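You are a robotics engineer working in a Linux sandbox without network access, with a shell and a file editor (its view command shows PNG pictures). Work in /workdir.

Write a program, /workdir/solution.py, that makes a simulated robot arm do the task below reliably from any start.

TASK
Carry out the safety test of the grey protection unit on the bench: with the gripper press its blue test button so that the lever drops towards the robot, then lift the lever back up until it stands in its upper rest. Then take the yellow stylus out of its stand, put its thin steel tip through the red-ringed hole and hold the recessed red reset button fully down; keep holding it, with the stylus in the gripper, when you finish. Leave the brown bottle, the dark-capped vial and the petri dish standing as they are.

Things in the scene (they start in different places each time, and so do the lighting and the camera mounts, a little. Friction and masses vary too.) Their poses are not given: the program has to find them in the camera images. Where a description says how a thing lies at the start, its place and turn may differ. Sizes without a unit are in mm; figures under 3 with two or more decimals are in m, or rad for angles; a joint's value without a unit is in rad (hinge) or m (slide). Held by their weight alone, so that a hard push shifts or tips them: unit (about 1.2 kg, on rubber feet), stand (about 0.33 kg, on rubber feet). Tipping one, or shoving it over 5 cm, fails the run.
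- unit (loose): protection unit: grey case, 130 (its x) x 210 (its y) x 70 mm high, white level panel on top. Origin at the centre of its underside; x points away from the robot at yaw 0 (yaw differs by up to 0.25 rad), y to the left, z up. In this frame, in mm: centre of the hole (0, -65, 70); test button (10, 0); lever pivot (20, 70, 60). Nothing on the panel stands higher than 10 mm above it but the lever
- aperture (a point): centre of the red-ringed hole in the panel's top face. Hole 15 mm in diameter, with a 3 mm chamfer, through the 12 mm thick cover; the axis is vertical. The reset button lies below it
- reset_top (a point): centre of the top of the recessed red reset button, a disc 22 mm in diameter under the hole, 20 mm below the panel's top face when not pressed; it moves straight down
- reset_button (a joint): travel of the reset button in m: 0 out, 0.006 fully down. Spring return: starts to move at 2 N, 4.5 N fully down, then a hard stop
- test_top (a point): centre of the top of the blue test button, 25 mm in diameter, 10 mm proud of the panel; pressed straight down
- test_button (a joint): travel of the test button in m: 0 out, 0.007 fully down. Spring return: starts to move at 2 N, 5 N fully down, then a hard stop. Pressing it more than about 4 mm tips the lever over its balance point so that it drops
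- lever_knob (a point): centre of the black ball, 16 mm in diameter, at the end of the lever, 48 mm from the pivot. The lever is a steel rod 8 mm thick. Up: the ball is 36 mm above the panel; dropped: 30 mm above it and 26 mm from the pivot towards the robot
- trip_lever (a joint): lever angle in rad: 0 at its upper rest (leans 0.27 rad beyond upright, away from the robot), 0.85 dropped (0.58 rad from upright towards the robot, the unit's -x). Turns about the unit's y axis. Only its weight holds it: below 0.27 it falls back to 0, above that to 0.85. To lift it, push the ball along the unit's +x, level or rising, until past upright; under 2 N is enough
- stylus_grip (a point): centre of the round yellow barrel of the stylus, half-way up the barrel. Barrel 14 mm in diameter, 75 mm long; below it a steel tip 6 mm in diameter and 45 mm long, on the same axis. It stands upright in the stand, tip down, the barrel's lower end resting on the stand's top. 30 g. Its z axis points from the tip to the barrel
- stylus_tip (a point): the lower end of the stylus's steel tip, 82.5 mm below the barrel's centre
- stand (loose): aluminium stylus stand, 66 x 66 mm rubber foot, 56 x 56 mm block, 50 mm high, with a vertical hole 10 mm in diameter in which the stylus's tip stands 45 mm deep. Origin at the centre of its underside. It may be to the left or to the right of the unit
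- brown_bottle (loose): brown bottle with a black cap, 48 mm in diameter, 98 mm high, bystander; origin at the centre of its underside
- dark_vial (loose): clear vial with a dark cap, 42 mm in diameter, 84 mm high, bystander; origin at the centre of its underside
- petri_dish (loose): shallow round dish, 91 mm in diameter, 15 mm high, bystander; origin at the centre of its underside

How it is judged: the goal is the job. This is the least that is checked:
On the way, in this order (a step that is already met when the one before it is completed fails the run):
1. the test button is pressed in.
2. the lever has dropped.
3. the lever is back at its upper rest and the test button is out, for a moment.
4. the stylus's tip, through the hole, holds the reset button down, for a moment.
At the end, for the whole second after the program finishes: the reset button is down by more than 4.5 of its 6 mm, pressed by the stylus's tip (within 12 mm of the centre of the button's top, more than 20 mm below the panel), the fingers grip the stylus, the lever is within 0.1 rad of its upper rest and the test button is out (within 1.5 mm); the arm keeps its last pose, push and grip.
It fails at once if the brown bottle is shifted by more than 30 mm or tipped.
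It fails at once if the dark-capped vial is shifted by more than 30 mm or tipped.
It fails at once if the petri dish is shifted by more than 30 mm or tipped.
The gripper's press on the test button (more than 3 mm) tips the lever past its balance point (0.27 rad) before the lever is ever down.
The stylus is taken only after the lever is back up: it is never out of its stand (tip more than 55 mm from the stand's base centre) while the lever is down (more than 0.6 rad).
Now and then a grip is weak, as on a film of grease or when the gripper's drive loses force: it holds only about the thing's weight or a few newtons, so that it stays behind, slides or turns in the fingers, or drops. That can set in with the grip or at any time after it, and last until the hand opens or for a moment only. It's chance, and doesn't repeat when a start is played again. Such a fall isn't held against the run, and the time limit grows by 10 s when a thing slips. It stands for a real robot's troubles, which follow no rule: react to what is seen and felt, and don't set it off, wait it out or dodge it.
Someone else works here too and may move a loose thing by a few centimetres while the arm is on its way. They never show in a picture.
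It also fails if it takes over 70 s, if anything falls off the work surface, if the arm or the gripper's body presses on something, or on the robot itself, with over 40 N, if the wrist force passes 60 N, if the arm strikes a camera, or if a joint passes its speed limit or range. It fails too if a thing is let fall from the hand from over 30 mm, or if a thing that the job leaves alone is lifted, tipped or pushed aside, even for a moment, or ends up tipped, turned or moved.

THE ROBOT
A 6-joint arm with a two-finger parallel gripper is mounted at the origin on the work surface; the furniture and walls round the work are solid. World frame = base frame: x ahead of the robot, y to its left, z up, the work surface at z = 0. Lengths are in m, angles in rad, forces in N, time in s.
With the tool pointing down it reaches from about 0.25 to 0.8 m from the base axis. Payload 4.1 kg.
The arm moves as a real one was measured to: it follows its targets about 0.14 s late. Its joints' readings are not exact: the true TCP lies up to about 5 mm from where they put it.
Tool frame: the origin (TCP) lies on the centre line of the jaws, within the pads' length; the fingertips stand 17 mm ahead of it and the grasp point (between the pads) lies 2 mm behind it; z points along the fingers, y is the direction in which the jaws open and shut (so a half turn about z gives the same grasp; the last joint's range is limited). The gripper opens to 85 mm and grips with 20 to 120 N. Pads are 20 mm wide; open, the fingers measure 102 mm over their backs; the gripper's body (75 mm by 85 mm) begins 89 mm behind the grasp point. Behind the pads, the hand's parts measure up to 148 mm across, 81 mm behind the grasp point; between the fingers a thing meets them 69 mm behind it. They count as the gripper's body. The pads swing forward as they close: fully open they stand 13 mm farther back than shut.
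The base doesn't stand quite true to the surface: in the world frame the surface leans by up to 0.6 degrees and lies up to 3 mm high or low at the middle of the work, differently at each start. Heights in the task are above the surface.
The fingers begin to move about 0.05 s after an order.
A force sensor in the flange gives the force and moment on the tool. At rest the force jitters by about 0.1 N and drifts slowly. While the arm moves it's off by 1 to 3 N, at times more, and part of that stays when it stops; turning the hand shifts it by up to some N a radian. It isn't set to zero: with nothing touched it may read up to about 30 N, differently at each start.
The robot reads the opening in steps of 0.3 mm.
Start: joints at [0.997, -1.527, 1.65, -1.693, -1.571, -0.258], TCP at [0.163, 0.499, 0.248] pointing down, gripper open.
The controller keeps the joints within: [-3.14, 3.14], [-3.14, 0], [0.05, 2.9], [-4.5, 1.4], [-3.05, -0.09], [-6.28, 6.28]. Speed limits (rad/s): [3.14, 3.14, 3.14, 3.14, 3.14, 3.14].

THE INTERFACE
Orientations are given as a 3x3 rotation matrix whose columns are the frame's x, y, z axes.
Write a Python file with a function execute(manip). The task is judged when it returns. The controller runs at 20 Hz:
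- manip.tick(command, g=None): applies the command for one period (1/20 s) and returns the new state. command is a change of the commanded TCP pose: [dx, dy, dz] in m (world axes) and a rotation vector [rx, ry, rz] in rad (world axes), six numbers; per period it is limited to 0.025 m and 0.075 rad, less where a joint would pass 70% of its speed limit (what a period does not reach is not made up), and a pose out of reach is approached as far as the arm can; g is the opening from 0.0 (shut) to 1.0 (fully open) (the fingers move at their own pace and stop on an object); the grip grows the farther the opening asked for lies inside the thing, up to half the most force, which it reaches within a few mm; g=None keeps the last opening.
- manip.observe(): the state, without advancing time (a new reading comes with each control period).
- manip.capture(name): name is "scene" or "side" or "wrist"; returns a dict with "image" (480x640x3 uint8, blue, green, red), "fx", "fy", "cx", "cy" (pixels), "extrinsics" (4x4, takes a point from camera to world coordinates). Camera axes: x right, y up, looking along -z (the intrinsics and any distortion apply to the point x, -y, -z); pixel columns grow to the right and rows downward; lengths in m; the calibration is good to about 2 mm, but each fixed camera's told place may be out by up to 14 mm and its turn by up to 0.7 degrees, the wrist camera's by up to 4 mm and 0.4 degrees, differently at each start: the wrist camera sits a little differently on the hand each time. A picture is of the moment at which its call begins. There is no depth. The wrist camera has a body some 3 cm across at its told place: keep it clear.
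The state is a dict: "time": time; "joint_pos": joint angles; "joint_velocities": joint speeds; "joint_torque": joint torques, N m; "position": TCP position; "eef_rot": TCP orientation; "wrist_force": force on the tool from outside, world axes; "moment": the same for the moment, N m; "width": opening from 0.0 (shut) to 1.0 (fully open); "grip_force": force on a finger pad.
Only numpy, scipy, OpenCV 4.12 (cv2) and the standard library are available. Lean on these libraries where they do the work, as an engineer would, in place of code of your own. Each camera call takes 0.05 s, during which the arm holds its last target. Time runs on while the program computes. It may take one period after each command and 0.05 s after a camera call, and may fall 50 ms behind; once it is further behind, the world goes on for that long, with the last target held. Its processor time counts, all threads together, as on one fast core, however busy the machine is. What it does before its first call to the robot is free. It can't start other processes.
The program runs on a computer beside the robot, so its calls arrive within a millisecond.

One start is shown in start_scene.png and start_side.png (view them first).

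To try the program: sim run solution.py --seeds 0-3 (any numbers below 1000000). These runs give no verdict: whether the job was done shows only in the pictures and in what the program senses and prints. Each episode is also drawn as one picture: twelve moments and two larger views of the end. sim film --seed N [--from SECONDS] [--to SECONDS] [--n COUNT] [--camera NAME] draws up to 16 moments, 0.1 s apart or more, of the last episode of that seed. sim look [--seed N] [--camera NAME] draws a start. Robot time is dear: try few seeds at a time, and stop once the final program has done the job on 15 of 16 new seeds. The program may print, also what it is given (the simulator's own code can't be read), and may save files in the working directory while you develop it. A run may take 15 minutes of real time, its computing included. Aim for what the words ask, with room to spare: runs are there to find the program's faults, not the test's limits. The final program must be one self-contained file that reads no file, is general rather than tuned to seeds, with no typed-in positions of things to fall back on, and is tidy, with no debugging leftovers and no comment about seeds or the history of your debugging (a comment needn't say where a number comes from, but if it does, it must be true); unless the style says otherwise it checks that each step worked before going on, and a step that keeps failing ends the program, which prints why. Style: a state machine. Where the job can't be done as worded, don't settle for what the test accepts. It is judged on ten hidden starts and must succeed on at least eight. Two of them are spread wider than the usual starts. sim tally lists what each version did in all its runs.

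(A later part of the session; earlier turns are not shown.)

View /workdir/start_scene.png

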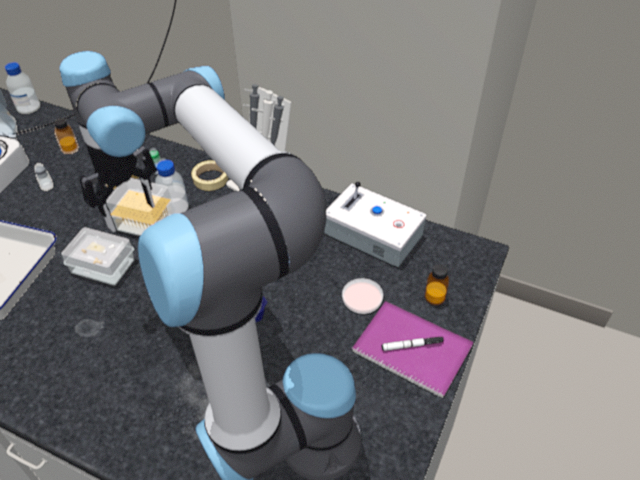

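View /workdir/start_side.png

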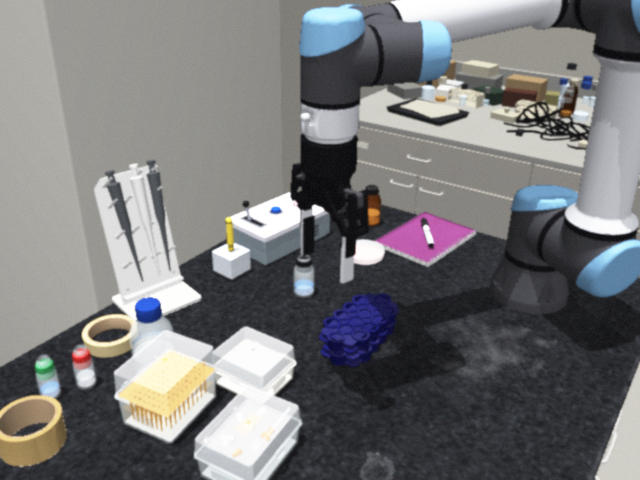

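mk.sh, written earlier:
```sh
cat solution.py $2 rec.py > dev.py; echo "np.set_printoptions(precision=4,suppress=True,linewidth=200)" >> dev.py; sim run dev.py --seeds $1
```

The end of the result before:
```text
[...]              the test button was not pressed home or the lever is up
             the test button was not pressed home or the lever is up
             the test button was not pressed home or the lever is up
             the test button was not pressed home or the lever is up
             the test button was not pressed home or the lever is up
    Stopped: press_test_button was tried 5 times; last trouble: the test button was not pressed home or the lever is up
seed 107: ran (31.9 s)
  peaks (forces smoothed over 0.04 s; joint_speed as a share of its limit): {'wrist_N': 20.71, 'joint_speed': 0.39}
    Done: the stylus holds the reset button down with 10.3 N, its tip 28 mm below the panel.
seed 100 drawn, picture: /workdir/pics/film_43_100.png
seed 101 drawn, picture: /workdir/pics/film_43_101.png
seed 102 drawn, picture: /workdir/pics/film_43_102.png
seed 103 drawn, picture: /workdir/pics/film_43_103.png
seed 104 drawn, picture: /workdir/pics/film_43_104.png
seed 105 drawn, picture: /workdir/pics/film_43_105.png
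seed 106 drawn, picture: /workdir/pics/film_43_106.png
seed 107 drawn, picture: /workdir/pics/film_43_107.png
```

```bash
cd /workdir; (echo "ATTEMPTS=1") > x0.py; bash mk.sh 106 x0.py | tee o.txt; k=$(grep -o 'log [0-9]*' o.txt | cut -c5-); cat > a6.py <<'E'
import pickle,cv2,numpy as np,sys
from solution import *
np.set_printoptions(precision=4,suppress=True)
sh=pickle.load(open(f'd/s_{sys.argv[1]}.pkl','rb')); o=[]
for c in sh:
    v=View(c,np.zeros(6)); print(c['st']['time'],v.marks('red',.07),len(v.hulls('red')),[cv2.contourArea(h) for h in v.hulls('red')][:8])
    im=c['image'].copy(); cv2.polylines(im,v.hulls('red'),True,(0,255,0),1); o.append(im)
cv2.imwrite('m.png',np.vstack([np.hstack(o[:3]),np.hstack(o[3:6])]))
E
python3 a6.py $k
```

View /workdir/m.png

```text
seed 106: ran (10.35 s)
  peaks (forces smoothed over 0.04 s; joint_speed as a share of its limit): {'wrist_N': 1.47, 'joint_speed': 0.39}
  printed:
      0.0 s  find_unit
      3.2 s  calibrate_camera
      7.0 s  press_test_button
             the test button was not pressed home or the lever is up
    Stopped: press_test_button was tried 1 times; last trouble: the test button was not pressed home or the lever is up
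    log 156093
seed 106 drawn, picture: /workdir/pics/film_44_106.png
1 run
2.2 [] 2 [56.0, 8.0]
3.25 [array([ 0.4534, -0.0001,  0.07  ])] 1 [338.5]
4.35 [array([ 0.4537, -0.0003,  0.07  ])] 1 [725.0]
5.7 [array([ 0.4542, -0.0007,  0.07  ])] 1 [816.0]
7.05 [array([ 0.4546, -0.0007,  0.07  ])] 1 [950.5]
7.9 [] 3 [26.0, 56.5, 380.0]
9.0 [array([ 0.4546, -0.0007,  0.07  ])] 1 [824.5]
```

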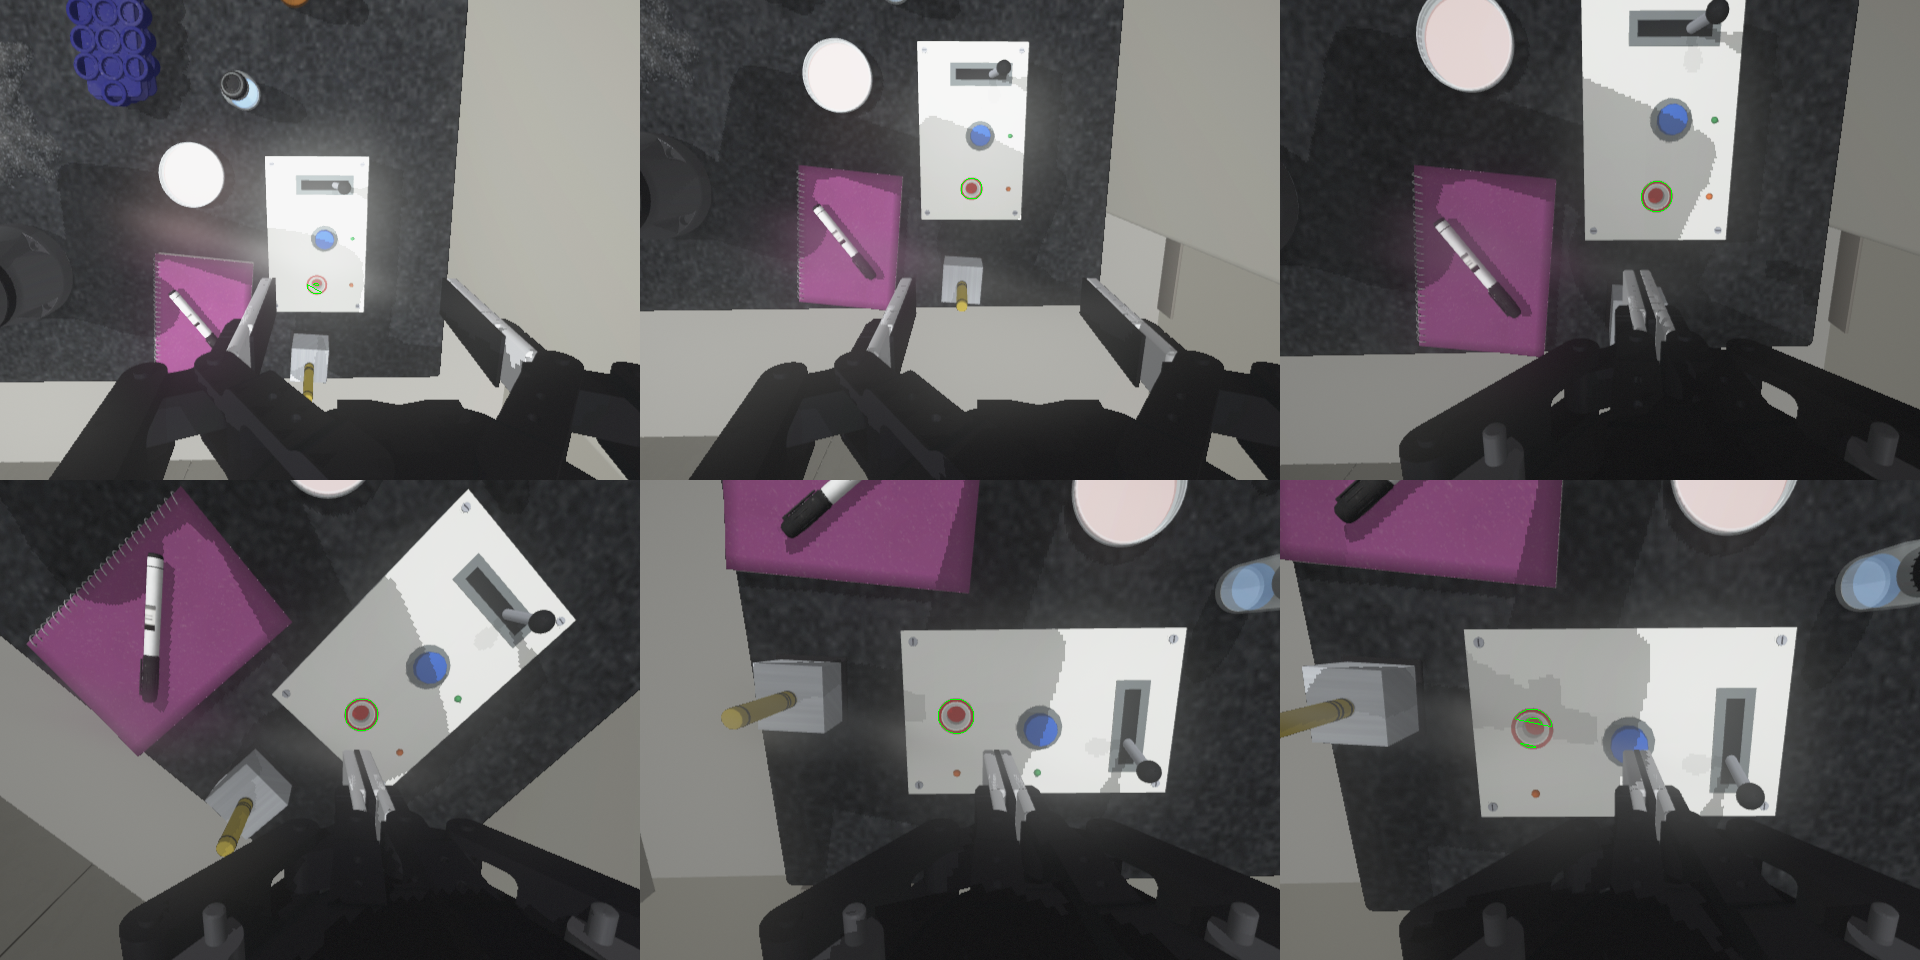

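```bash
cd /workdir; cp solution.py old.py; cat > e11.py <<'E'
import ed
from ed import *
s=ed.s; a=s.index('# Lower and upper HSV'); b=s.index('# Bottle, vial, dish')
ed.s=s[:a]+'''# Lower and upper bounds of hue, saturation, value and chroma. Glare takes saturation away but leaves chroma.
COLOURS = {
    "blue": [((100, 45, 40, 40), (120, 255, 255, 255))],
    "red": [((172, 40, 40, 30), (180, 255, 255, 255)), ((0, 40, 40, 30), (5, 255, 255, 255))],
    "green": [((50, 35, 40, 26), (85, 255, 255, 255))],
    "orange": [((6, 50, 40, 34), (18, 255, 255, 255))],
    "yellow": [((19, 42, 40, 24), (33, 255, 255, 255))],
    "pale blue": [((98, 35, 85, 0), (112, 130, 255, 255))],
    "white": [((0, 0, 105, 0), (180, 50, 255, 255))],
}
'''+s[b:]
rep('''        self.hsv = cv2.cvtColor(shot["image"], cv2.COLOR_BGR2HSV)
''','''        hue, saturation, self.value = cv2.split(cv2.cvtColor(shot["image"], cv2.COLOR_BGR2HSV))
        chroma = cv2.multiply(saturation, self.value, scale=1 / 255)
        self.colour = cv2.merge([hue, saturation, self.value, chroma])
''')
rep("cv2.remap(self.hsv, pixels, None, cv2.INTER_LINEAR)[0, :, 2]","cv2.remap(self.value, pixels, None, cv2.INTER_LINEAR)[0]")
rep("cv2.inRange(self.hsv,","cv2.inRange(self.colour,")
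rep("bridge=1)","bridge=3)")
repdef('sight_ring','''
    def sight_ring(self):
        """Trims the unit's position by the ring round the hole; False if the ring is not near its place.

        Callers then sight the whole panel again. If the ring still can't be seen after that, that sighting stands.
        """
        hole = on_unit(self.unit, HOLE)
        for ring in self.look().marks("red", hole[2]):
            if np.linalg.norm(ring - hole) < 0.006:
                self.unit[:3] += ring - hole
                self.ring_unseen = 0
                return True
        self.ring_unseen += 1
        return self.ring_unseen > 1
''')
rep("        self.misses = 0           #","        self.ring_unseen = 0      # looks in a row that did not show the ring\n        self.misses = 0           #")
rep("        self.misses = 0\n","        self.misses = self.ring_unseen = 0\n")
save()
E
python3 e11.py; cat > a7.py <<'E'
import pickle,cv2,numpy as np,glob,old,solution as new
np.set_printoptions(precision=2,suppress=True)
z=np.zeros(6)
for f in sorted(glob.glob('d/s_*.pkl')):
    sh=[c for c in pickle.load(open(f,'rb')) if c['tag']=='wrist']; r=[]; dm=0; dr=0; rr=[0,0]; rad=[]
    for c in sh:
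        vs=[m.View(c,z) for m in (old,new)]
        u=[m.find_marks(v,0) for m,v in zip((old,new),vs)]; r.append([0 if x is None else np.isfinite(x[1][:,0]).sum() for x in u])
        if u[0] and u[1]: dm=max(dm,np.nanmax(np.abs(u[0][1]-u[1][1])))
        k=[v.marks('red',.07) for v in vs]; rr[0]+=bool(k[0]); rr[1]+=bool(k[1])
    r=np.array(r); h=[c for c in sh if .11<c['st']['width']<.15]; d=[]
    for m in (old,new):
        if h:
            ol=np.array([min(m.View(c,z).barrel_outlines(),key=lambda o:np.linalg.norm(m.outline_middle(o)-[365,315])) for c in h[:8]]); d.append(np.abs(ol-ol[0]).max())
    st=[[m.fit_standing(m.View(c,z),.0875) for m in (old,new)] for c in sh if .4<c['st']['width']<.5 or (c['st']['width']>.9 and c['st']['time']>12)][:3]
    print(f,'marks',r.sum(0),'worse',(r[:,1]<r[:,0]).sum(),'dpx %.1f'%dm,'ring',rr,'held',np.array(d),'stand',[('o' if a else '-')+('n' if b else '-')+('%.1f'%(1e3*np.linalg.norm(a[0]-b[0])) if a and b else '') for a,b in st])
E
python3 a7.py
```

```text
d/s_136566.pkl marks [43 43] worse 0 dpx 0.4 ring [16, 16] held [1.   0.97] stand []
d/s_138787.pkl marks [53 53] worse 0 dpx 0.5 ring [13, 13] held [] stand ['on0.2', 'on0.3', 'on0.1']
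d/s_138857.pkl marks [57 57] worse 0 dpx 0.5 ring [15, 15] held [1. 1.] stand ['on0.4', 'on0.2', 'on0.5']
d/s_138906.pkl marks [82 82] worse 0 dpx 0.4 ring [21, 21] held [] stand ['on0.2', 'on0.2', 'on0.1']
d/s_139948.pkl marks [82 72] worse 8 dpx 3.1 ring [22, 22] held [0.52 1.  ] stand ['on0.2', 'on0.6', 'on0.1']
d/s_140272.pkl marks [44 44] worse 0 dpx 0.3 ring [12, 12] held [1. 1.] stand ['on0.1', 'on0.6', 'on0.0']
d/s_140294.pkl marks [43 40] worse 1 dpx 1.7 ring [12, 12] held [1. 1.] stand ['on0.0', 'on0.5', 'on0.1']
d/s_140299.pkl marks [38 35] worse 1 dpx 0.4 ring [10, 10] held [1. 1.] stand ['on0.2', 'on0.3', 'on0.1']
d/s_143342.pkl marks [56 53] worse 1 dpx 0.4 ring [18, 20] held [42.68 42.54] stand ['on0.2', 'on0.1', 'on0.0']
d/s_144456.pkl marks [114 114] worse 0 dpx 0.5 ring [35, 35] held [5. 5.] stand ['on0.0', 'on0.3', 'on0.1']
d/s_144964.pkl marks [80 81] worse 0 dpx 0.7 ring [21, 21] held [1. 1.] stand ['on0.2', 'on0.0', 'on0.2']
d/s_146156.pkl marks [80 80] worse 0 dpx 0.7 ring [21, 21] held [1. 1.] stand ['on0.2', 'on0.0', 'on0.4']
d/s_146961.pkl marks [106 100] worse 2 dpx 0.7 ring [36, 36] held [1. 1.] stand ['on0.2', 'on0.0', 'on0.4']
d/s_147853.pkl marks [88 94] worse 0 dpx 0.3 ring [27, 29] held [0.5  0.37] stand ['on0.1', 'on0.2', 'on0.3']
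d/s_147854.pkl marks [98 98] worse 0 dpx 0.3 ring [29, 29] held [0.97 0.71] stand ['--', 'on0.3', 'on0.4']
d/s_147904.pkl marks [95 95] worse 0 dpx 0.5 ring [28, 28] held [0.87 1.  ] stand ['on0.1', 'on0.4', 'on0.1']
d/s_148057.pkl marks [98 95] worse 1 dpx 0.5 ring [31, 31] held [1. 1.] stand ['on0.1', 'on0.1', 'on0.1']
d/s_148184.pkl marks [86 86] worse 0 dpx 0.5 ring [26, 26] held [1.22 1.  ] stand ['on0.1', 'on0.1', 'on0.0']
d/s_148201.pkl marks [91 91] worse 0 dpx 1.9 ring [29, 29] held [1. 1.] stand ['on0.2', 'on0.2', 'on0.1']
d/s_148313.pkl marks [78 87] worse 0 dpx 0.4 ring [23, 26] held [4. 4.] stand ['on0.1', 'on0.1', 'on0.6']
d/s_148401.pkl marks [80 89] worse 0 dpx 1.5 ring [26, 28] held [0.71 1.  ] stand ['--', 'on0.2', 'on0.1']
d/s_149563.pkl marks [94 94] worse 0 dpx 0.4 ring [29, 29] held [0.71 0.71] stand ['on0.1', 'on0.2', 'on0.0']
d/s_149900.pkl marks [176 172] worse 4 dpx 0.4 ring [45, 45] held [1.   0.97] stand ['--', 'on0.3', 'on0.1']
d/s_151447.pkl marks [132 129] worse 1 dpx 0.5 ring [41, 41] held [1. 1.] stand ['on0.1', 'on0.1', 'on0.2']
d/s_151516.pkl marks [136 136] worse 0 dpx 0.4 ring [33, 33] held [1.   0.97] stand ['--', 'on0.3', 'on0.1']
d/s_152060.pkl marks [114 114] worse 0 dpx 0.5 ring [33, 33] held [1.22 1.  ] stand ['on0.1', 'on0.1', 'on0.0']
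d/s_153071.pkl marks [123 123] worse 0 dpx 1.1 ring [39, 39] held [1.   0.37] stand ['on0.2', 'on0.2', 'on0.1']
d/s_153138.pkl marks [65 78] worse 2 dpx 1.7 ring [17, 30] held [1.48 1.41] stand ['on0.2', 'on0.1', 'on0.2']
d/s_153661.pkl marks [146 146] worse 0 dpx 0.6 ring [49, 49] held [10.44 10.18] stand ['on0.2', 'on0.1', 'on0.1']
d/s_154858.pkl marks [89 89] worse 0 dpx 0.5 ring [27, 27] held [1.41 1.41] stand ['on0.2', 'on0.2', 'on0.4']
d/s_156093.pkl marks [20 27] worse 0 dpx 0.4 ring [5, 7] held [] stand []
```

```bash
cd /workdir; cat > a8.py <<'E'
import pickle,cv2,numpy as np,glob,old,solution as new
z=np.zeros(6); o=[]
for f in ['139948','140294','140299','143342','146961','148057','149900','151447','153138','148201','148401']:
    for c in pickle.load(open(f'd/s_{f}.pkl','rb')):
        u=[m.find_marks(m.View(c,z),0) for m in (old,new)]; k=[np.zeros(4,bool) if x is None else np.isfinite(x[1][:,0]) for x in u]
        d=np.nanmax(np.abs(u[0][1]-u[1][1]),axis=1) if u[0] and u[1] else np.zeros(4)
        if k[1].sum()<k[0].sum() or np.nanmax(d)>1:
            print(f,round(c['st']['time'],1),k[0]*1,k[1]*1,d.round(1),round(c['st']['position'][2],3))
            if c['st']['time']<20.5:
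                v=new.View(c,z); im=c['image'].copy()
                for col in ('red','blue','green','orange'): cv2.polylines(im,v.hulls(col),True,(0,255,0),1)
                o.append(im)
o=(o+[o[0]*0]*4)[:4]; cv2.imwrite('m.png',np.vstack([np.hstack(o[:2]),np.hstack(o[2:])]))
E
python3 -W ignore a8.py
```

View /workdir/m.png

```text
139948 18.9 [1 1 1 1] [1 1 1 1] [2.1 0.  0.1 0.3] 0.17
139948 30.4 [1 1 1 0] [1 1 1 0] [0.2 3.1 0.2 nan] 0.12
139948 30.5 [1 1 1 0] [0 0 0 0] [0. 0. 0. 0.] 0.12
139948 30.6 [1 1 1 1] [1 1 0 1] [0.2 0.  nan 0.2] 0.12
139948 30.7 [1 1 1 1] [1 1 0 1] [0.2 0.1 nan 0.2] 0.12
139948 30.8 [1 1 1 1] [1 1 0 1] [0.2 0.1 nan 0.2] 0.12
139948 30.9 [1 1 1 1] [1 1 0 1] [0.2 0.  nan 0.2] 0.12
139948 31.0 [1 1 1 1] [1 1 0 1] [0.2 0.  nan 0.2] 0.12
139948 31.1 [1 1 1 1] [1 1 0 1] [0.2 0.  nan 0.2] 0.12
139948 31.2 [1 1 1 1] [1 1 0 1] [0.2 0.1 nan 0.2] 0.12
140294 7.4 [1 1 0 1] [0 0 0 0] [0. 0. 0. 0.] 0.101
140294 12.1 [1 1 0 1] [1 1 0 1] [1.7 0.1 nan 0.2] 0.143
140299 7.3 [1 1 0 1] [0 0 0 0] [0. 0. 0. 0.] 0.099
143342 7.7 [1 1 0 1] [0 0 0 0] [0. 0. 0. 0.] 0.1
146961 58.6 [1 1 0 1] [0 0 0 0] [0. 0. 0. 0.] 0.122
146961 59.2 [1 1 0 1] [0 0 0 0] [0. 0. 0. 0.] 0.115
148057 12.6 [1 1 0 1] [0 0 0 0] [0. 0. 0. 0.] 0.102
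149900 52.3 [1 1 1 1] [0 1 1 1] [nan 0.1 0.4 0.1] 0.158
149900 55.2 [1 1 1 1] [0 1 1 1] [nan 0.1 0.2 0.3] 0.164
149900 56.7 [1 1 1 1] [0 1 1 1] [nan 0.2 0.3 0.2] 0.159
149900 60.0 [1 1 1 1] [0 1 1 1] [nan 0.3 0.2 0.3] 0.16
151447 12.6 [1 1 0 1] [0 0 0 0] [0. 0. 0. 0.] 0.102
153138 7.9 [1 1 0 1] [1 1 0 1] [1.1 0.1 nan 0.3] 0.108
153138 28.6 [1 1 1 1] [1 1 1 1] [1.7 0.1 0.2 0. ] 0.221
153138 43.7 [1 1 1 1] [0 1 1 1] [nan 0.3 0.3 0.2] 0.203
153138 44.4 [1 1 1 1] [0 1 1 1] [nan 0.1 0.3 0.1] 0.182
148201 6.8 [1 1 0 1] [1 1 0 1] [1.  0.1 nan 0.1] 0.132
148201 12.1 [1 1 1 1] [1 1 1 1] [1.1 0.2 0.2 0.1] 0.141
148201 25.2 [1 1 1 0] [1 1 1 0] [1.3 0.1 0.2 nan] 0.15
148201 25.6 [1 1 1 0] [1 1 1 0] [1.4 0.1 0.1 nan] 0.146
148201 25.9 [1 1 1 0] [1 1 1 0] [1.5 0.1 0.1 nan] 0.143
148201 26.1 [1 1 1 0] [1 1 1 0] [1.5 0.1 0.1 nan] 0.139
148201 26.4 [1 1 1 0] [1 1 1 0] [1.5 0.2 0.3 nan] 0.136
148201 26.8 [1 1 1 0] [1 1 1 0] [1.6 0.1 0.  nan] 0.132
148201 27.1 [1 1 1 0] [1 1 1 0] [1.6 0.2 0.1 nan] 0.129
148201 27.4 [1 1 1 0] [1 1 1 0] [1.8 0.2 0.  nan] 0.125
148201 27.6 [1 1 1 0] [1 1 1 0] [1.7 0.1 0.2 nan] 0.122
148201 27.9 [1 1 1 0] [1 1 1 0] [1.8 0.1 0.1 nan] 0.119
148201 28.2 [1 1 1 0] [1 1 1 0] [1.9 0.1 0.2 nan] 0.117
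148401 26.6 [1 1 1 0] [1 1 1 0] [1.1 0.2 0.3 nan] 0.149
148401 26.9 [1 1 1 0] [1 1 1 0] [1.1 0.1 0.2 nan] 0.145
148401 27.2 [1 1 1 0] [1 1 1 0] [1.2 0.3 0.1 nan] 0.142
148401 27.5 [1 1 1 0] [1 1 1 0] [1.1 0.4 0.  nan] 0.138
148401 27.8 [1 1 1 0] [1 1 1 0] [1.2 0.2 0.1 nan] 0.135
148401 28.1 [1 1 1 0] [1 1 1 0] [1.4 0.1 0.2 nan] 0.131
148401 28.4 [1 1 1 0] [1 1 1 0] [1.2 0.2 0.  nan] 0.128
148401 28.7 [1 1 1 0] [1 1 1 0] [1.5 0.3 0.1 nan] 0.124
148401 29.0 [1 1 1 0] [1 1 1 0] [1.5 0.3 0.  nan] 0.121
```

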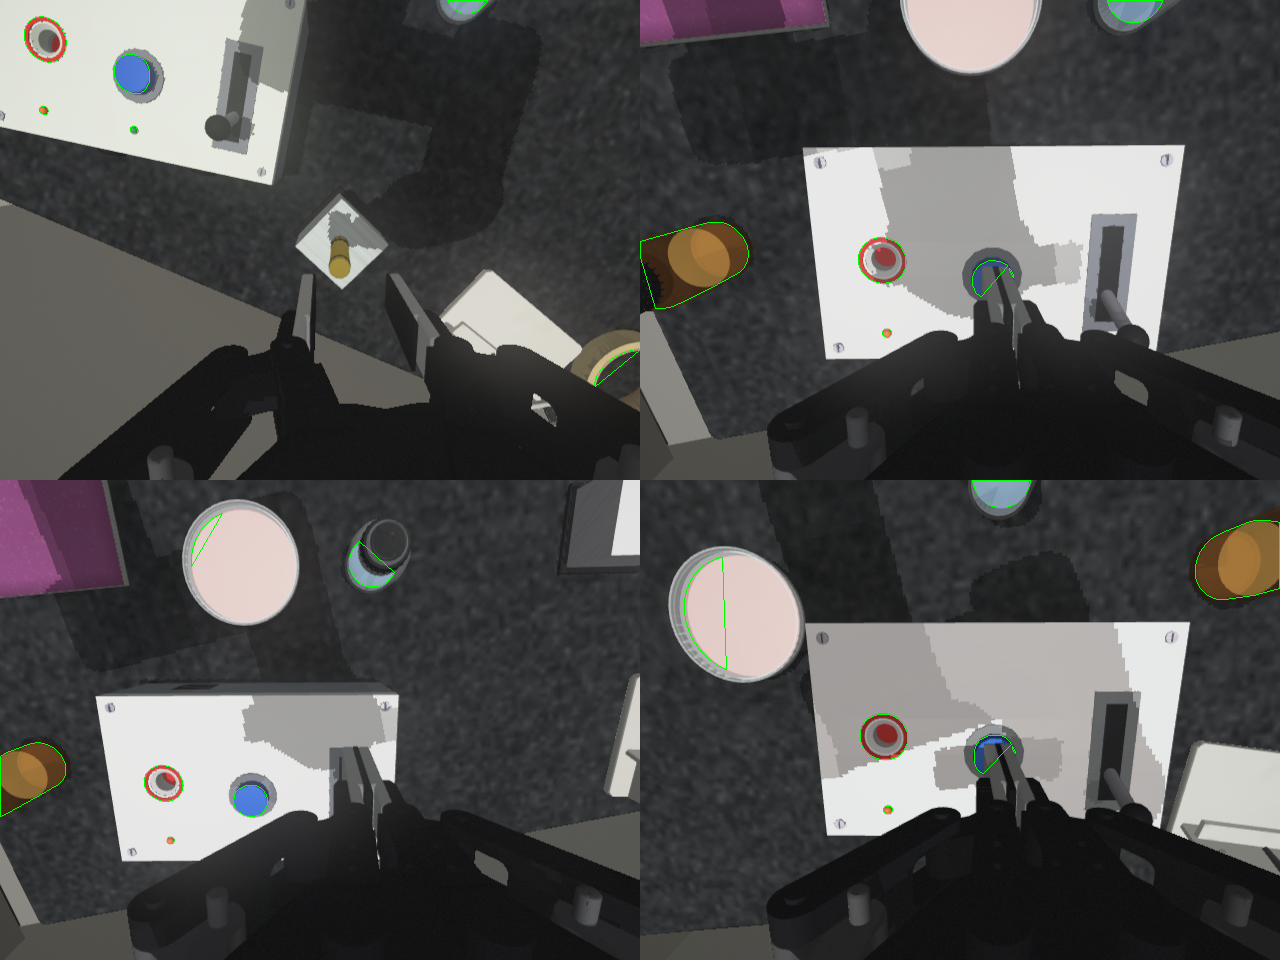

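```bash
cd /workdir; sed -i 's/(100, 45, 40, 40)/(100, 45, 40, 29)/; s/(50, 35, 40, 26)/(50, 30, 40, 20)/' solution.py; python3 -W ignore a8.py | awk '$2<12' ; sim run solution.py --seeds 106,200-207 > f2.txt; grep -E '^seed.*(ran|stop)|peaks|^             [a-z]|Done|Stopped|Error' f2.txt | sed 's/(forces.*limit)//'
```

```text
seed 106: ran (31.6 s)
  peaks : {'wrist_N': 21.94, 'joint_speed': 0.39}
    Done: the stylus holds the reset button down with 10.6 N, its tip 27 mm below the panel.
seed 200: ran (31.95 s)
  peaks : {'wrist_N': 18.65, 'joint_speed': 0.39}
    Done: the stylus holds the reset button down with 10.3 N, its tip 28 mm below the panel.
seed 201: ran (32.3 s)
  peaks : {'wrist_N': 19.44, 'joint_speed': 0.39}
    Done: the stylus holds the reset button down with 10.3 N, its tip 30 mm below the panel.
seed 202: ran (35.2 s)
  peaks : {'wrist_N': 16.61, 'joint_speed': 0.39}
    Done: the stylus holds the reset button down with 10.2 N, its tip 29 mm below the panel.
seed 203: ran (35.8 s)
  peaks : {'wrist_N': 17.86, 'joint_speed': 0.4}; upsets: ['unit was moved 23 mm at 5.1 s']
             the pictures of the unit disagree
    Done: the stylus holds the reset button down with 10.2 N, its tip 28 mm below the panel.
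seed 204: ran (33.2 s)
  peaks : {'wrist_N': 19.74, 'joint_speed': 0.39}
    Done: the stylus holds the reset button down with 10.3 N, its tip 29 mm below the panel.
seed 205: ran (36.0 s)
  peaks : {'wrist_N': 16.25, 'joint_speed': 0.39}; upsets: ['unit was moved 21 mm at 3.7 s']
             the pictures of the unit disagree
    Done: the stylus holds the reset button down with 10.2 N, its tip 27 mm below the panel.
seed 206: ran (37.25 s)
  peaks : {'wrist_N': 14.56, 'joint_speed': 0.39}; upsets: ['unit was moved 22 mm at 5.3 s']
             the pictures of the unit disagree
    Done: the stylus holds the reset button down with 10.3 N, its tip 28 mm below the panel.
seed 207: ran (32.4 s)
  peaks : {'wrist_N': 15.7, 'joint_speed': 0.39}; upsets: ['unit was moved 16 mm at 2.8 s']
    Done: the stylus holds the reset button down with 10.2 N, its tip 28 mm below the panel.
```

```bash
cd /workdir; sim run solution.py --seeds 208-215 > f3.txt; grep -E '^seed.*(ran|stop)|peaks|^             [a-z]|Done|Stopped|Error' f3.txt | sed 's/(forces.*limit)//'; python3 - <<'E'
import re,cv2,numpy as np
fs=[m for f in ('f2.txt','f3.txt') for m in re.findall(r'picture: (\S+)',open(f).read()) if '_106' not in m]
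ims=[cv2.putText(cv2.resize(cv2.imread(f)[675:1125,:600],(480,360)),f[-7:-4],(5,50),0,.8,(0,255,0),2) for f in fs]
cv2.imwrite('m.png',np.vstack([np.hstack(ims[i:i+4]) for i in range(0,16,4)]))
ims=[cv2.putText(cv2.resize(cv2.imread(f)[800:1040,680:1060],(480,303)),f[-7:-4],(5,30),0,.8,(0,255,0),2) for f in fs]
cv2.imwrite('m1.png',np.vstack([np.hstack(ims[i:i+4]) for i in range(0,16,4)]))
E
```

View /workdir/m.png

View /workdir/m1.png

```text
seed 208: ran (32.05 s)
  peaks : {'wrist_N': 21.0, 'joint_speed': 0.39}
    Done: the stylus holds the reset button down with 10.4 N, its tip 30 mm below the panel.
seed 209: ran (34.75 s)
  peaks : {'wrist_N': 17.13, 'joint_speed': 0.39}
    Done: the stylus holds the reset button down with 10.3 N, its tip 27 mm below the panel.
seed 210: ran (36.45 s)
  peaks : {'wrist_N': 18.68, 'joint_speed': 0.39}; upsets: ['unit was moved 23 mm at 4.0 s']
             the pictures of the unit disagree
    Done: the stylus holds the reset button down with 10.5 N, its tip 28 mm below the panel.
seed 211: ran (39.7 s)
  peaks : {'wrist_N': 15.29, 'joint_speed': 0.39}; upsets: ['unit was moved 22 mm at 4.1 s']
             the pictures of the unit disagree
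             the grip on the stylus is weak
    Done: the stylus holds the reset button down with 10.3 N, its tip 27 mm below the panel.
seed 212: ran (33.15 s)
  peaks : {'wrist_N': 17.94, 'joint_speed': 0.39}
    Done: the stylus holds the reset button down with 10.2 N, its tip 27 mm below the panel.
seed 213: ran (35.75 s)
  peaks : {'wrist_N': 15.1, 'joint_speed': 0.39}
             the grip on the stylus is weak
    Done: the stylus holds the reset button down with 10.3 N, its tip 28 mm below the panel.
seed 214: ran (34.9 s)
  peaks : {'wrist_N': 16.37, 'joint_speed': 0.39}; upsets: ['unit was moved 24 mm at 3.1 s']
    Done: the stylus holds the reset button down with 10.5 N, its tip 29 mm below the panel.
seed 215: ran (31.05 s)
  peaks : {'wrist_N': 17.01, 'joint_speed': 0.39}; upsets: ['unit was moved 25 mm at 2.9 s']
    Done: the stylus holds the reset button down with 10.2 N, its tip 29 mm below the panel.
```

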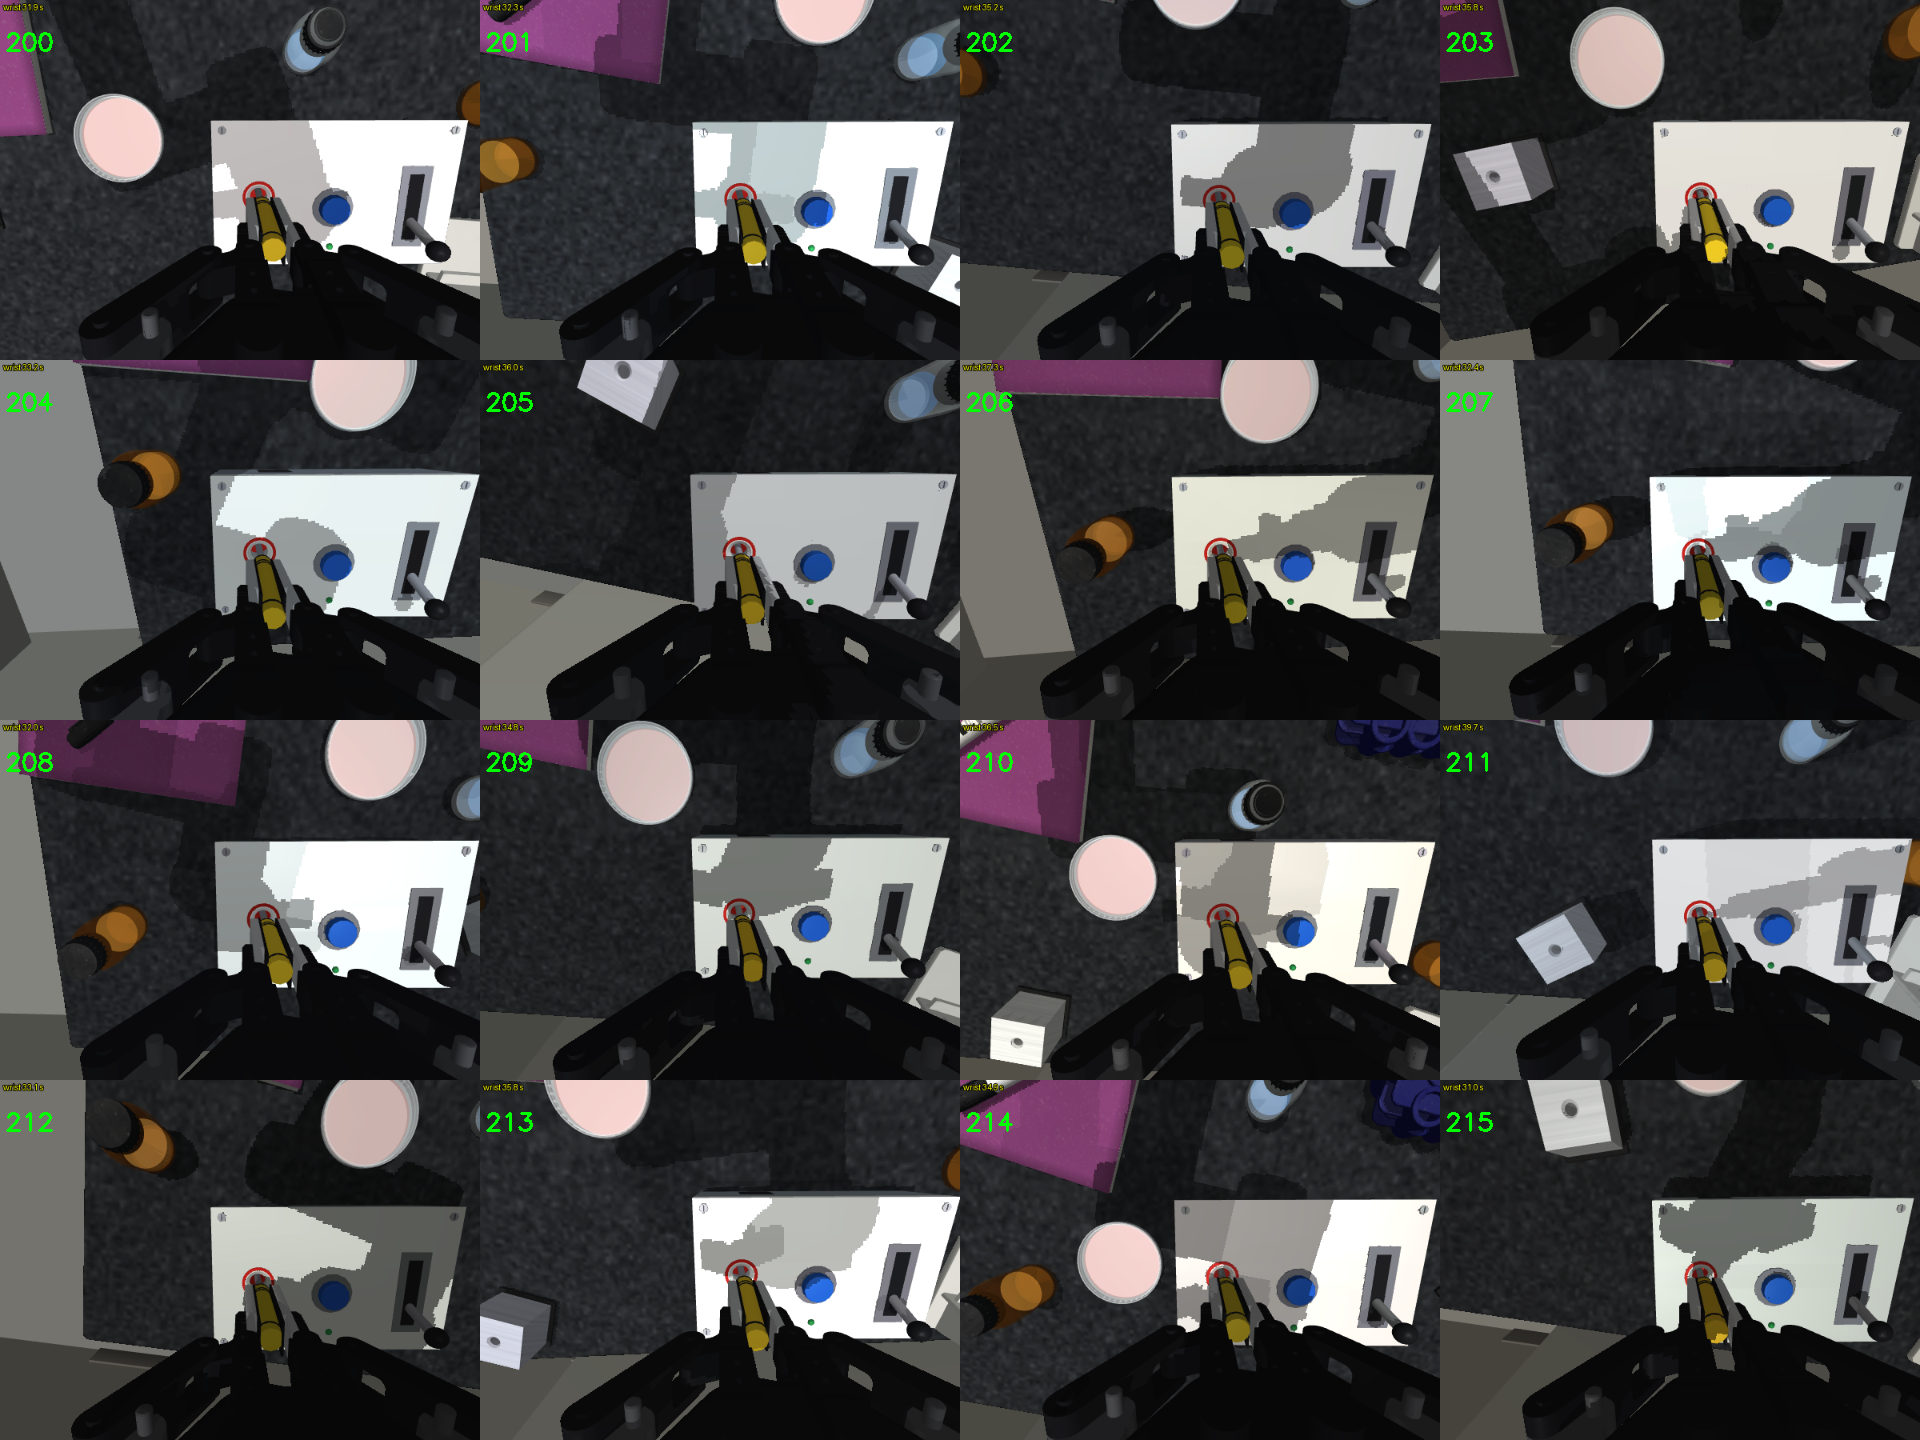

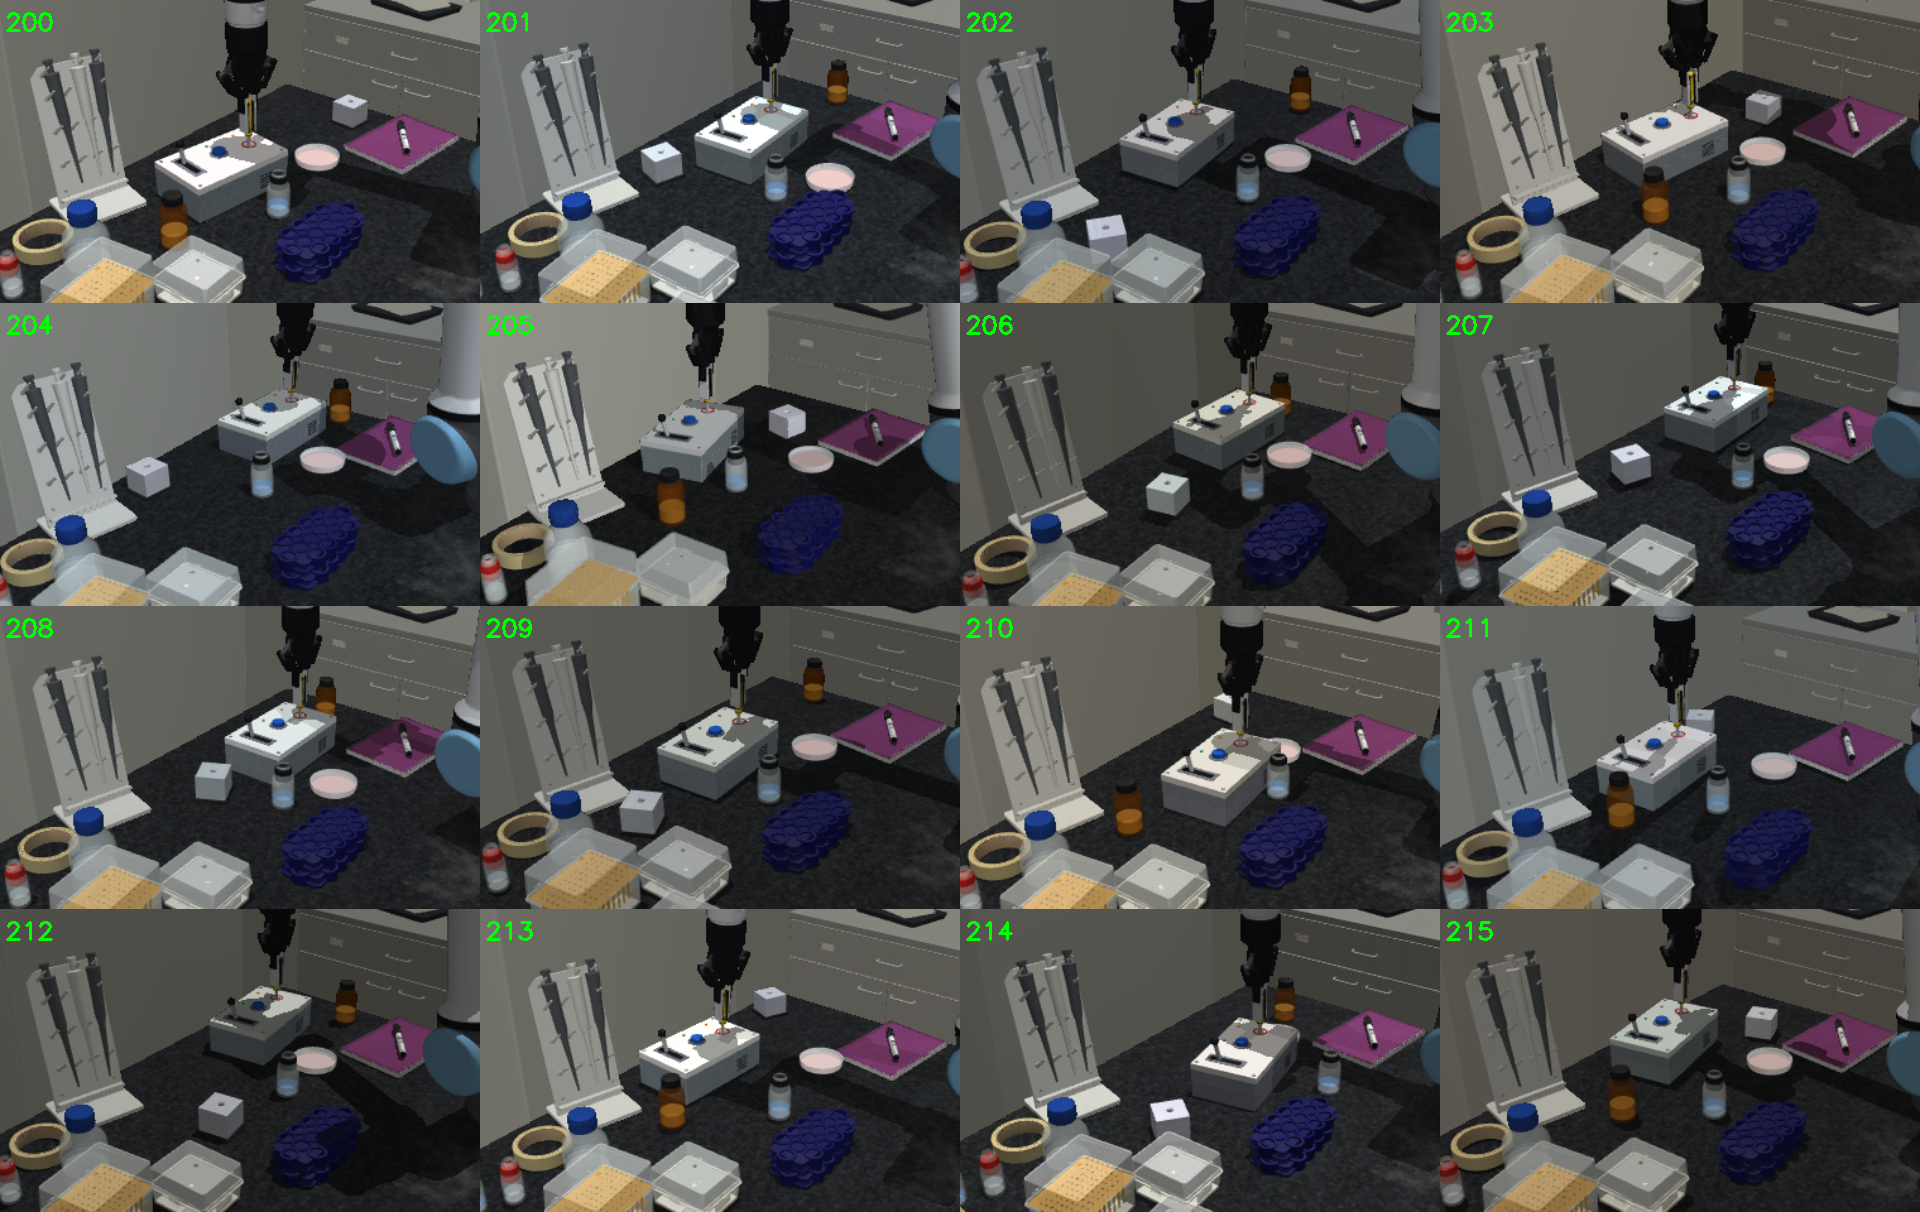

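```bash
cd /workdir; cat > a9.py <<'E'
import pickle,numpy as np,old,solution as new
np.set_printoptions(precision=3,suppress=True,linewidth=200); z=np.zeros(6)
for f in ['151447','151516','152060','153071','153138','153661']:
    sh=pickle.load(open(f'd/s_{f}.pkl','rb'))
    i=[k for k,c in enumerate(sh) if c['st']['width']>.9 and c['st']['time']>23]; ov,a,b=[sh[k] for k in i[-3:]]
    for m in (old,new):
        o=m.View(ov,z); r=[p for p in o.patches('yellow',.04,.007,.026) if p[1]<.48]
        fit=m.fit_fallen([m.View(a,z),m.View(b,z)],r[0]) or m.fit_fallen([m.View(a,z),o],r[0])
        print(f,m.__name__[:3],len(r),fit,[len(o.patches(c,h,*rr)) for c,h,rr,_,_ in m.BYSTANDERS])
E
python3 a9.py; grep -n -i -E 'seed|DEV|debug|open\(|pickle' solution.py; wc -l solution.py; awk 'length>120' solution.py; sim tally | tail -8
```

```text
151447 old 1 (array([0.565, 0.164, 0.112]), array([-0.299, -0.558, -0.775])) [1, 1, 1]
151447 sol 1 (array([0.565, 0.164, 0.112]), array([-0.304, -0.56 , -0.771])) [1, 2, 1]
151516 old 1 (array([0.38 , 0.141, 0.074]), array([ 0.934, -0.356,  0.   ])) [1, 1, 3]
151516 sol 1 (array([0.38 , 0.141, 0.075]), array([ 0.934, -0.356,  0.   ])) [1, 1, 3]
152060 old 1 (array([0.563, 0.255, 0.009]), array([-0.94 ,  0.341,  0.   ])) [1, 2, 1]
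152060 sol 1 (array([0.563, 0.255, 0.01 ]), array([-0.94,  0.34,  0.  ])) [1, 2, 1]
153071 old 1 (array([ 0.56 , -0.018,  0.006]), array([ 0.97 , -0.244, -0.   ])) [1, 2, 3]
153071 sol 1 (array([ 0.56 , -0.017,  0.006]), array([ 0.97 , -0.242, -0.   ])) [1, 2, 3]
153138 old 1 (array([0.49 , 0.185, 0.01 ]), array([-0.377,  0.926,  0.   ])) [1, 1, 1]
153138 sol 1 (array([0.49 , 0.186, 0.01 ]), array([-0.372,  0.928, -0.   ])) [1, 1, 1]
153661 old 1 (array([0.524, 0.058, 0.132]), array([ 0.   ,  0.006, -1.   ])) [1, 1, 1]
153661 sol 1 (array([0.524, 0.058, 0.132]), array([ 0.001,  0.005, -1.   ])) [1, 1, 1]
962 solution.py
version 14, dev.py: 2 runs, on seeds 9-10; peak wrist force 20 N, highest fall 48 mm, largest shift of a thing to be left alone 1 mm
version 15, dev.py: 2 runs, on seeds 12,14; peak wrist force 24 N, highest fall 106 mm, largest shift of a thing to be left alone 0 mm
version 16, dev.py: 2 runs, on seeds 14,16; peak wrist force 24 N, highest fall 106 mm, largest shift of a thing to be left alone 0 mm
version 17, dev.py: 1 runs, on seeds 17; peak wrist force 19 N, highest fall 0 mm, largest shift of a thing to be left alone 2 mm
version 18, dev.py: 1 runs, on seeds 3; peak wrist force 17 N, highest fall 0 mm, largest shift of a thing to be left alone 0 mm
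version 19, solution.py: 8 runs, on seeds 100-107; peak wrist force 21 N, highest fall 0 mm, largest shift of a thing to be left alone 3 mm
version 20, dev.py: 1 runs, on seeds 106; peak wrist force 2 N, highest fall 0 mm, largest shift of a thing to be left alone 0 mm
version 21, solution.py as it stands: 17 runs, on seeds 106,200-215; peak wrist force 22 N, highest fall 0 mm, largest shift of a thing to be left alone 1 mm
```

```bash
cd /workdir; sim tally | cut -c1-190
```

```text
versions 1-9: 14 runs
version 10, dev.py: 1 runs, on seeds 7; peak wrist force 21 N, highest fall 66 mm, largest shift of a thing to be left alone 0 mm
version 11, dev.py: 1 runs, on seeds 7; peak wrist force 21 N, highest fall 66 mm, largest shift of a thing to be left alone 0 mm
version 12, dev.py: 8 runs, on seeds 8-15; peak wrist force 20 N, highest fall 0 mm, largest shift of a thing to be left alone 3 mm
version 13, dev.py: 3 runs, on seeds 9-11; peak wrist force 22 N, highest fall 48 mm, largest shift of a thing to be left alone 1 mm
version 14, dev.py: 2 runs, on seeds 9-10; peak wrist force 20 N, highest fall 48 mm, largest shift of a thing to be left alone 1 mm
version 15, dev.py: 2 runs, on seeds 12,14; peak wrist force 24 N, highest fall 106 mm, largest shift of a thing to be left alone 0 mm
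version 16, dev.py: 2 runs, on seeds 14,16; peak wrist force 24 N, highest fall 106 mm, largest shift of a thing to be left alone 0 mm
version 17, dev.py: 1 runs, on seeds 17; peak wrist force 19 N, highest fall 0 mm, largest shift of a thing to be left alone 2 mm
version 18, dev.py: 1 runs, on seeds 3; peak wrist force 17 N, highest fall 0 mm, largest shift of a thing to be left alone 0 mm
version 19, solution.py: 8 runs, on seeds 100-107; peak wrist force 21 N, highest fall 0 mm, largest shift of a thing to be left alone 3 mm
version 20, dev.py: 1 runs, on seeds 106; peak wrist force 2 N, highest fall 0 mm, largest shift of a thing to be left alone 0 mm
version 21, solution.py as it stands: 17 runs, on seeds 106,200-215; peak wrist force 22 N, highest fall 0 mm, largest shift of a thing to be left alone 1 mm
```

```bash
cd /workdir; cat > a10.py <<'E'
import pickle,cv2,numpy as np
sh=pickle.load(open('d/s_153661.pkl','rb'))
ov=[c for c in sh if c['st']['width']>.9 and c['st']['position'][2]>.35 and c['st']['time']>10]
print([(c['st']['time'],c['st']['position'].round(4)) for c in ov])
a,b=ov[0]['image'],ov[-1]['image']
cv2.imwrite('m.png',cv2.resize(np.hstack([b,cv2.convertScaleAbs(cv2.absdiff(a,b),alpha=4)]),None,fx=1.5,fy=1.5))
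E
python3 a10.py
```

View /workdir/m.png

```text
[(17.35, array([0.4801, 0.1   , 0.3599])), (39.0, array([0.4801, 0.1   , 0.3599]))]
```

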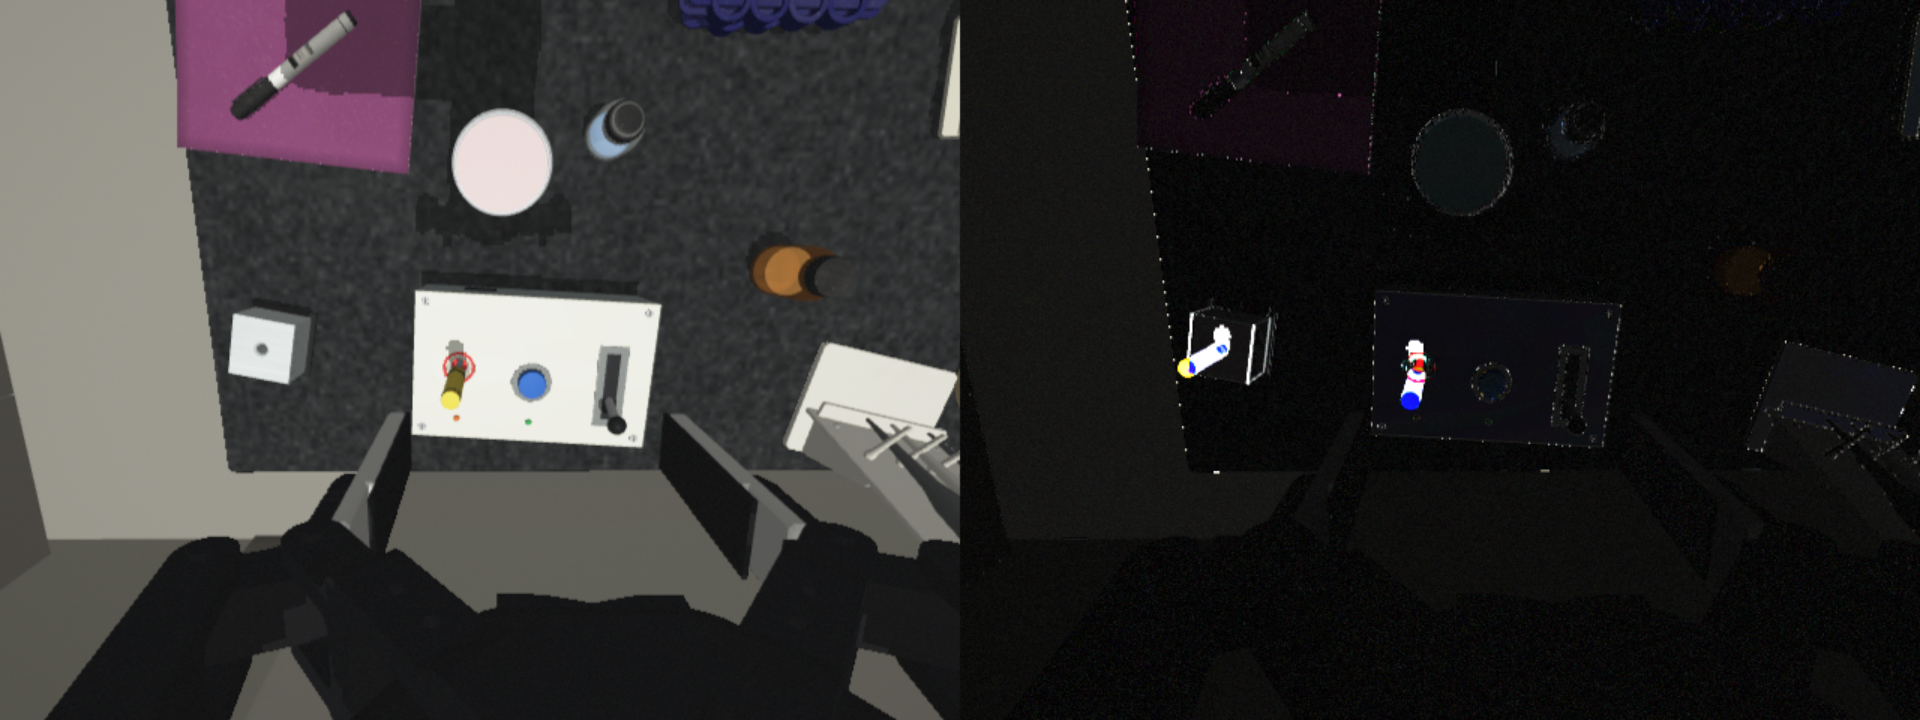

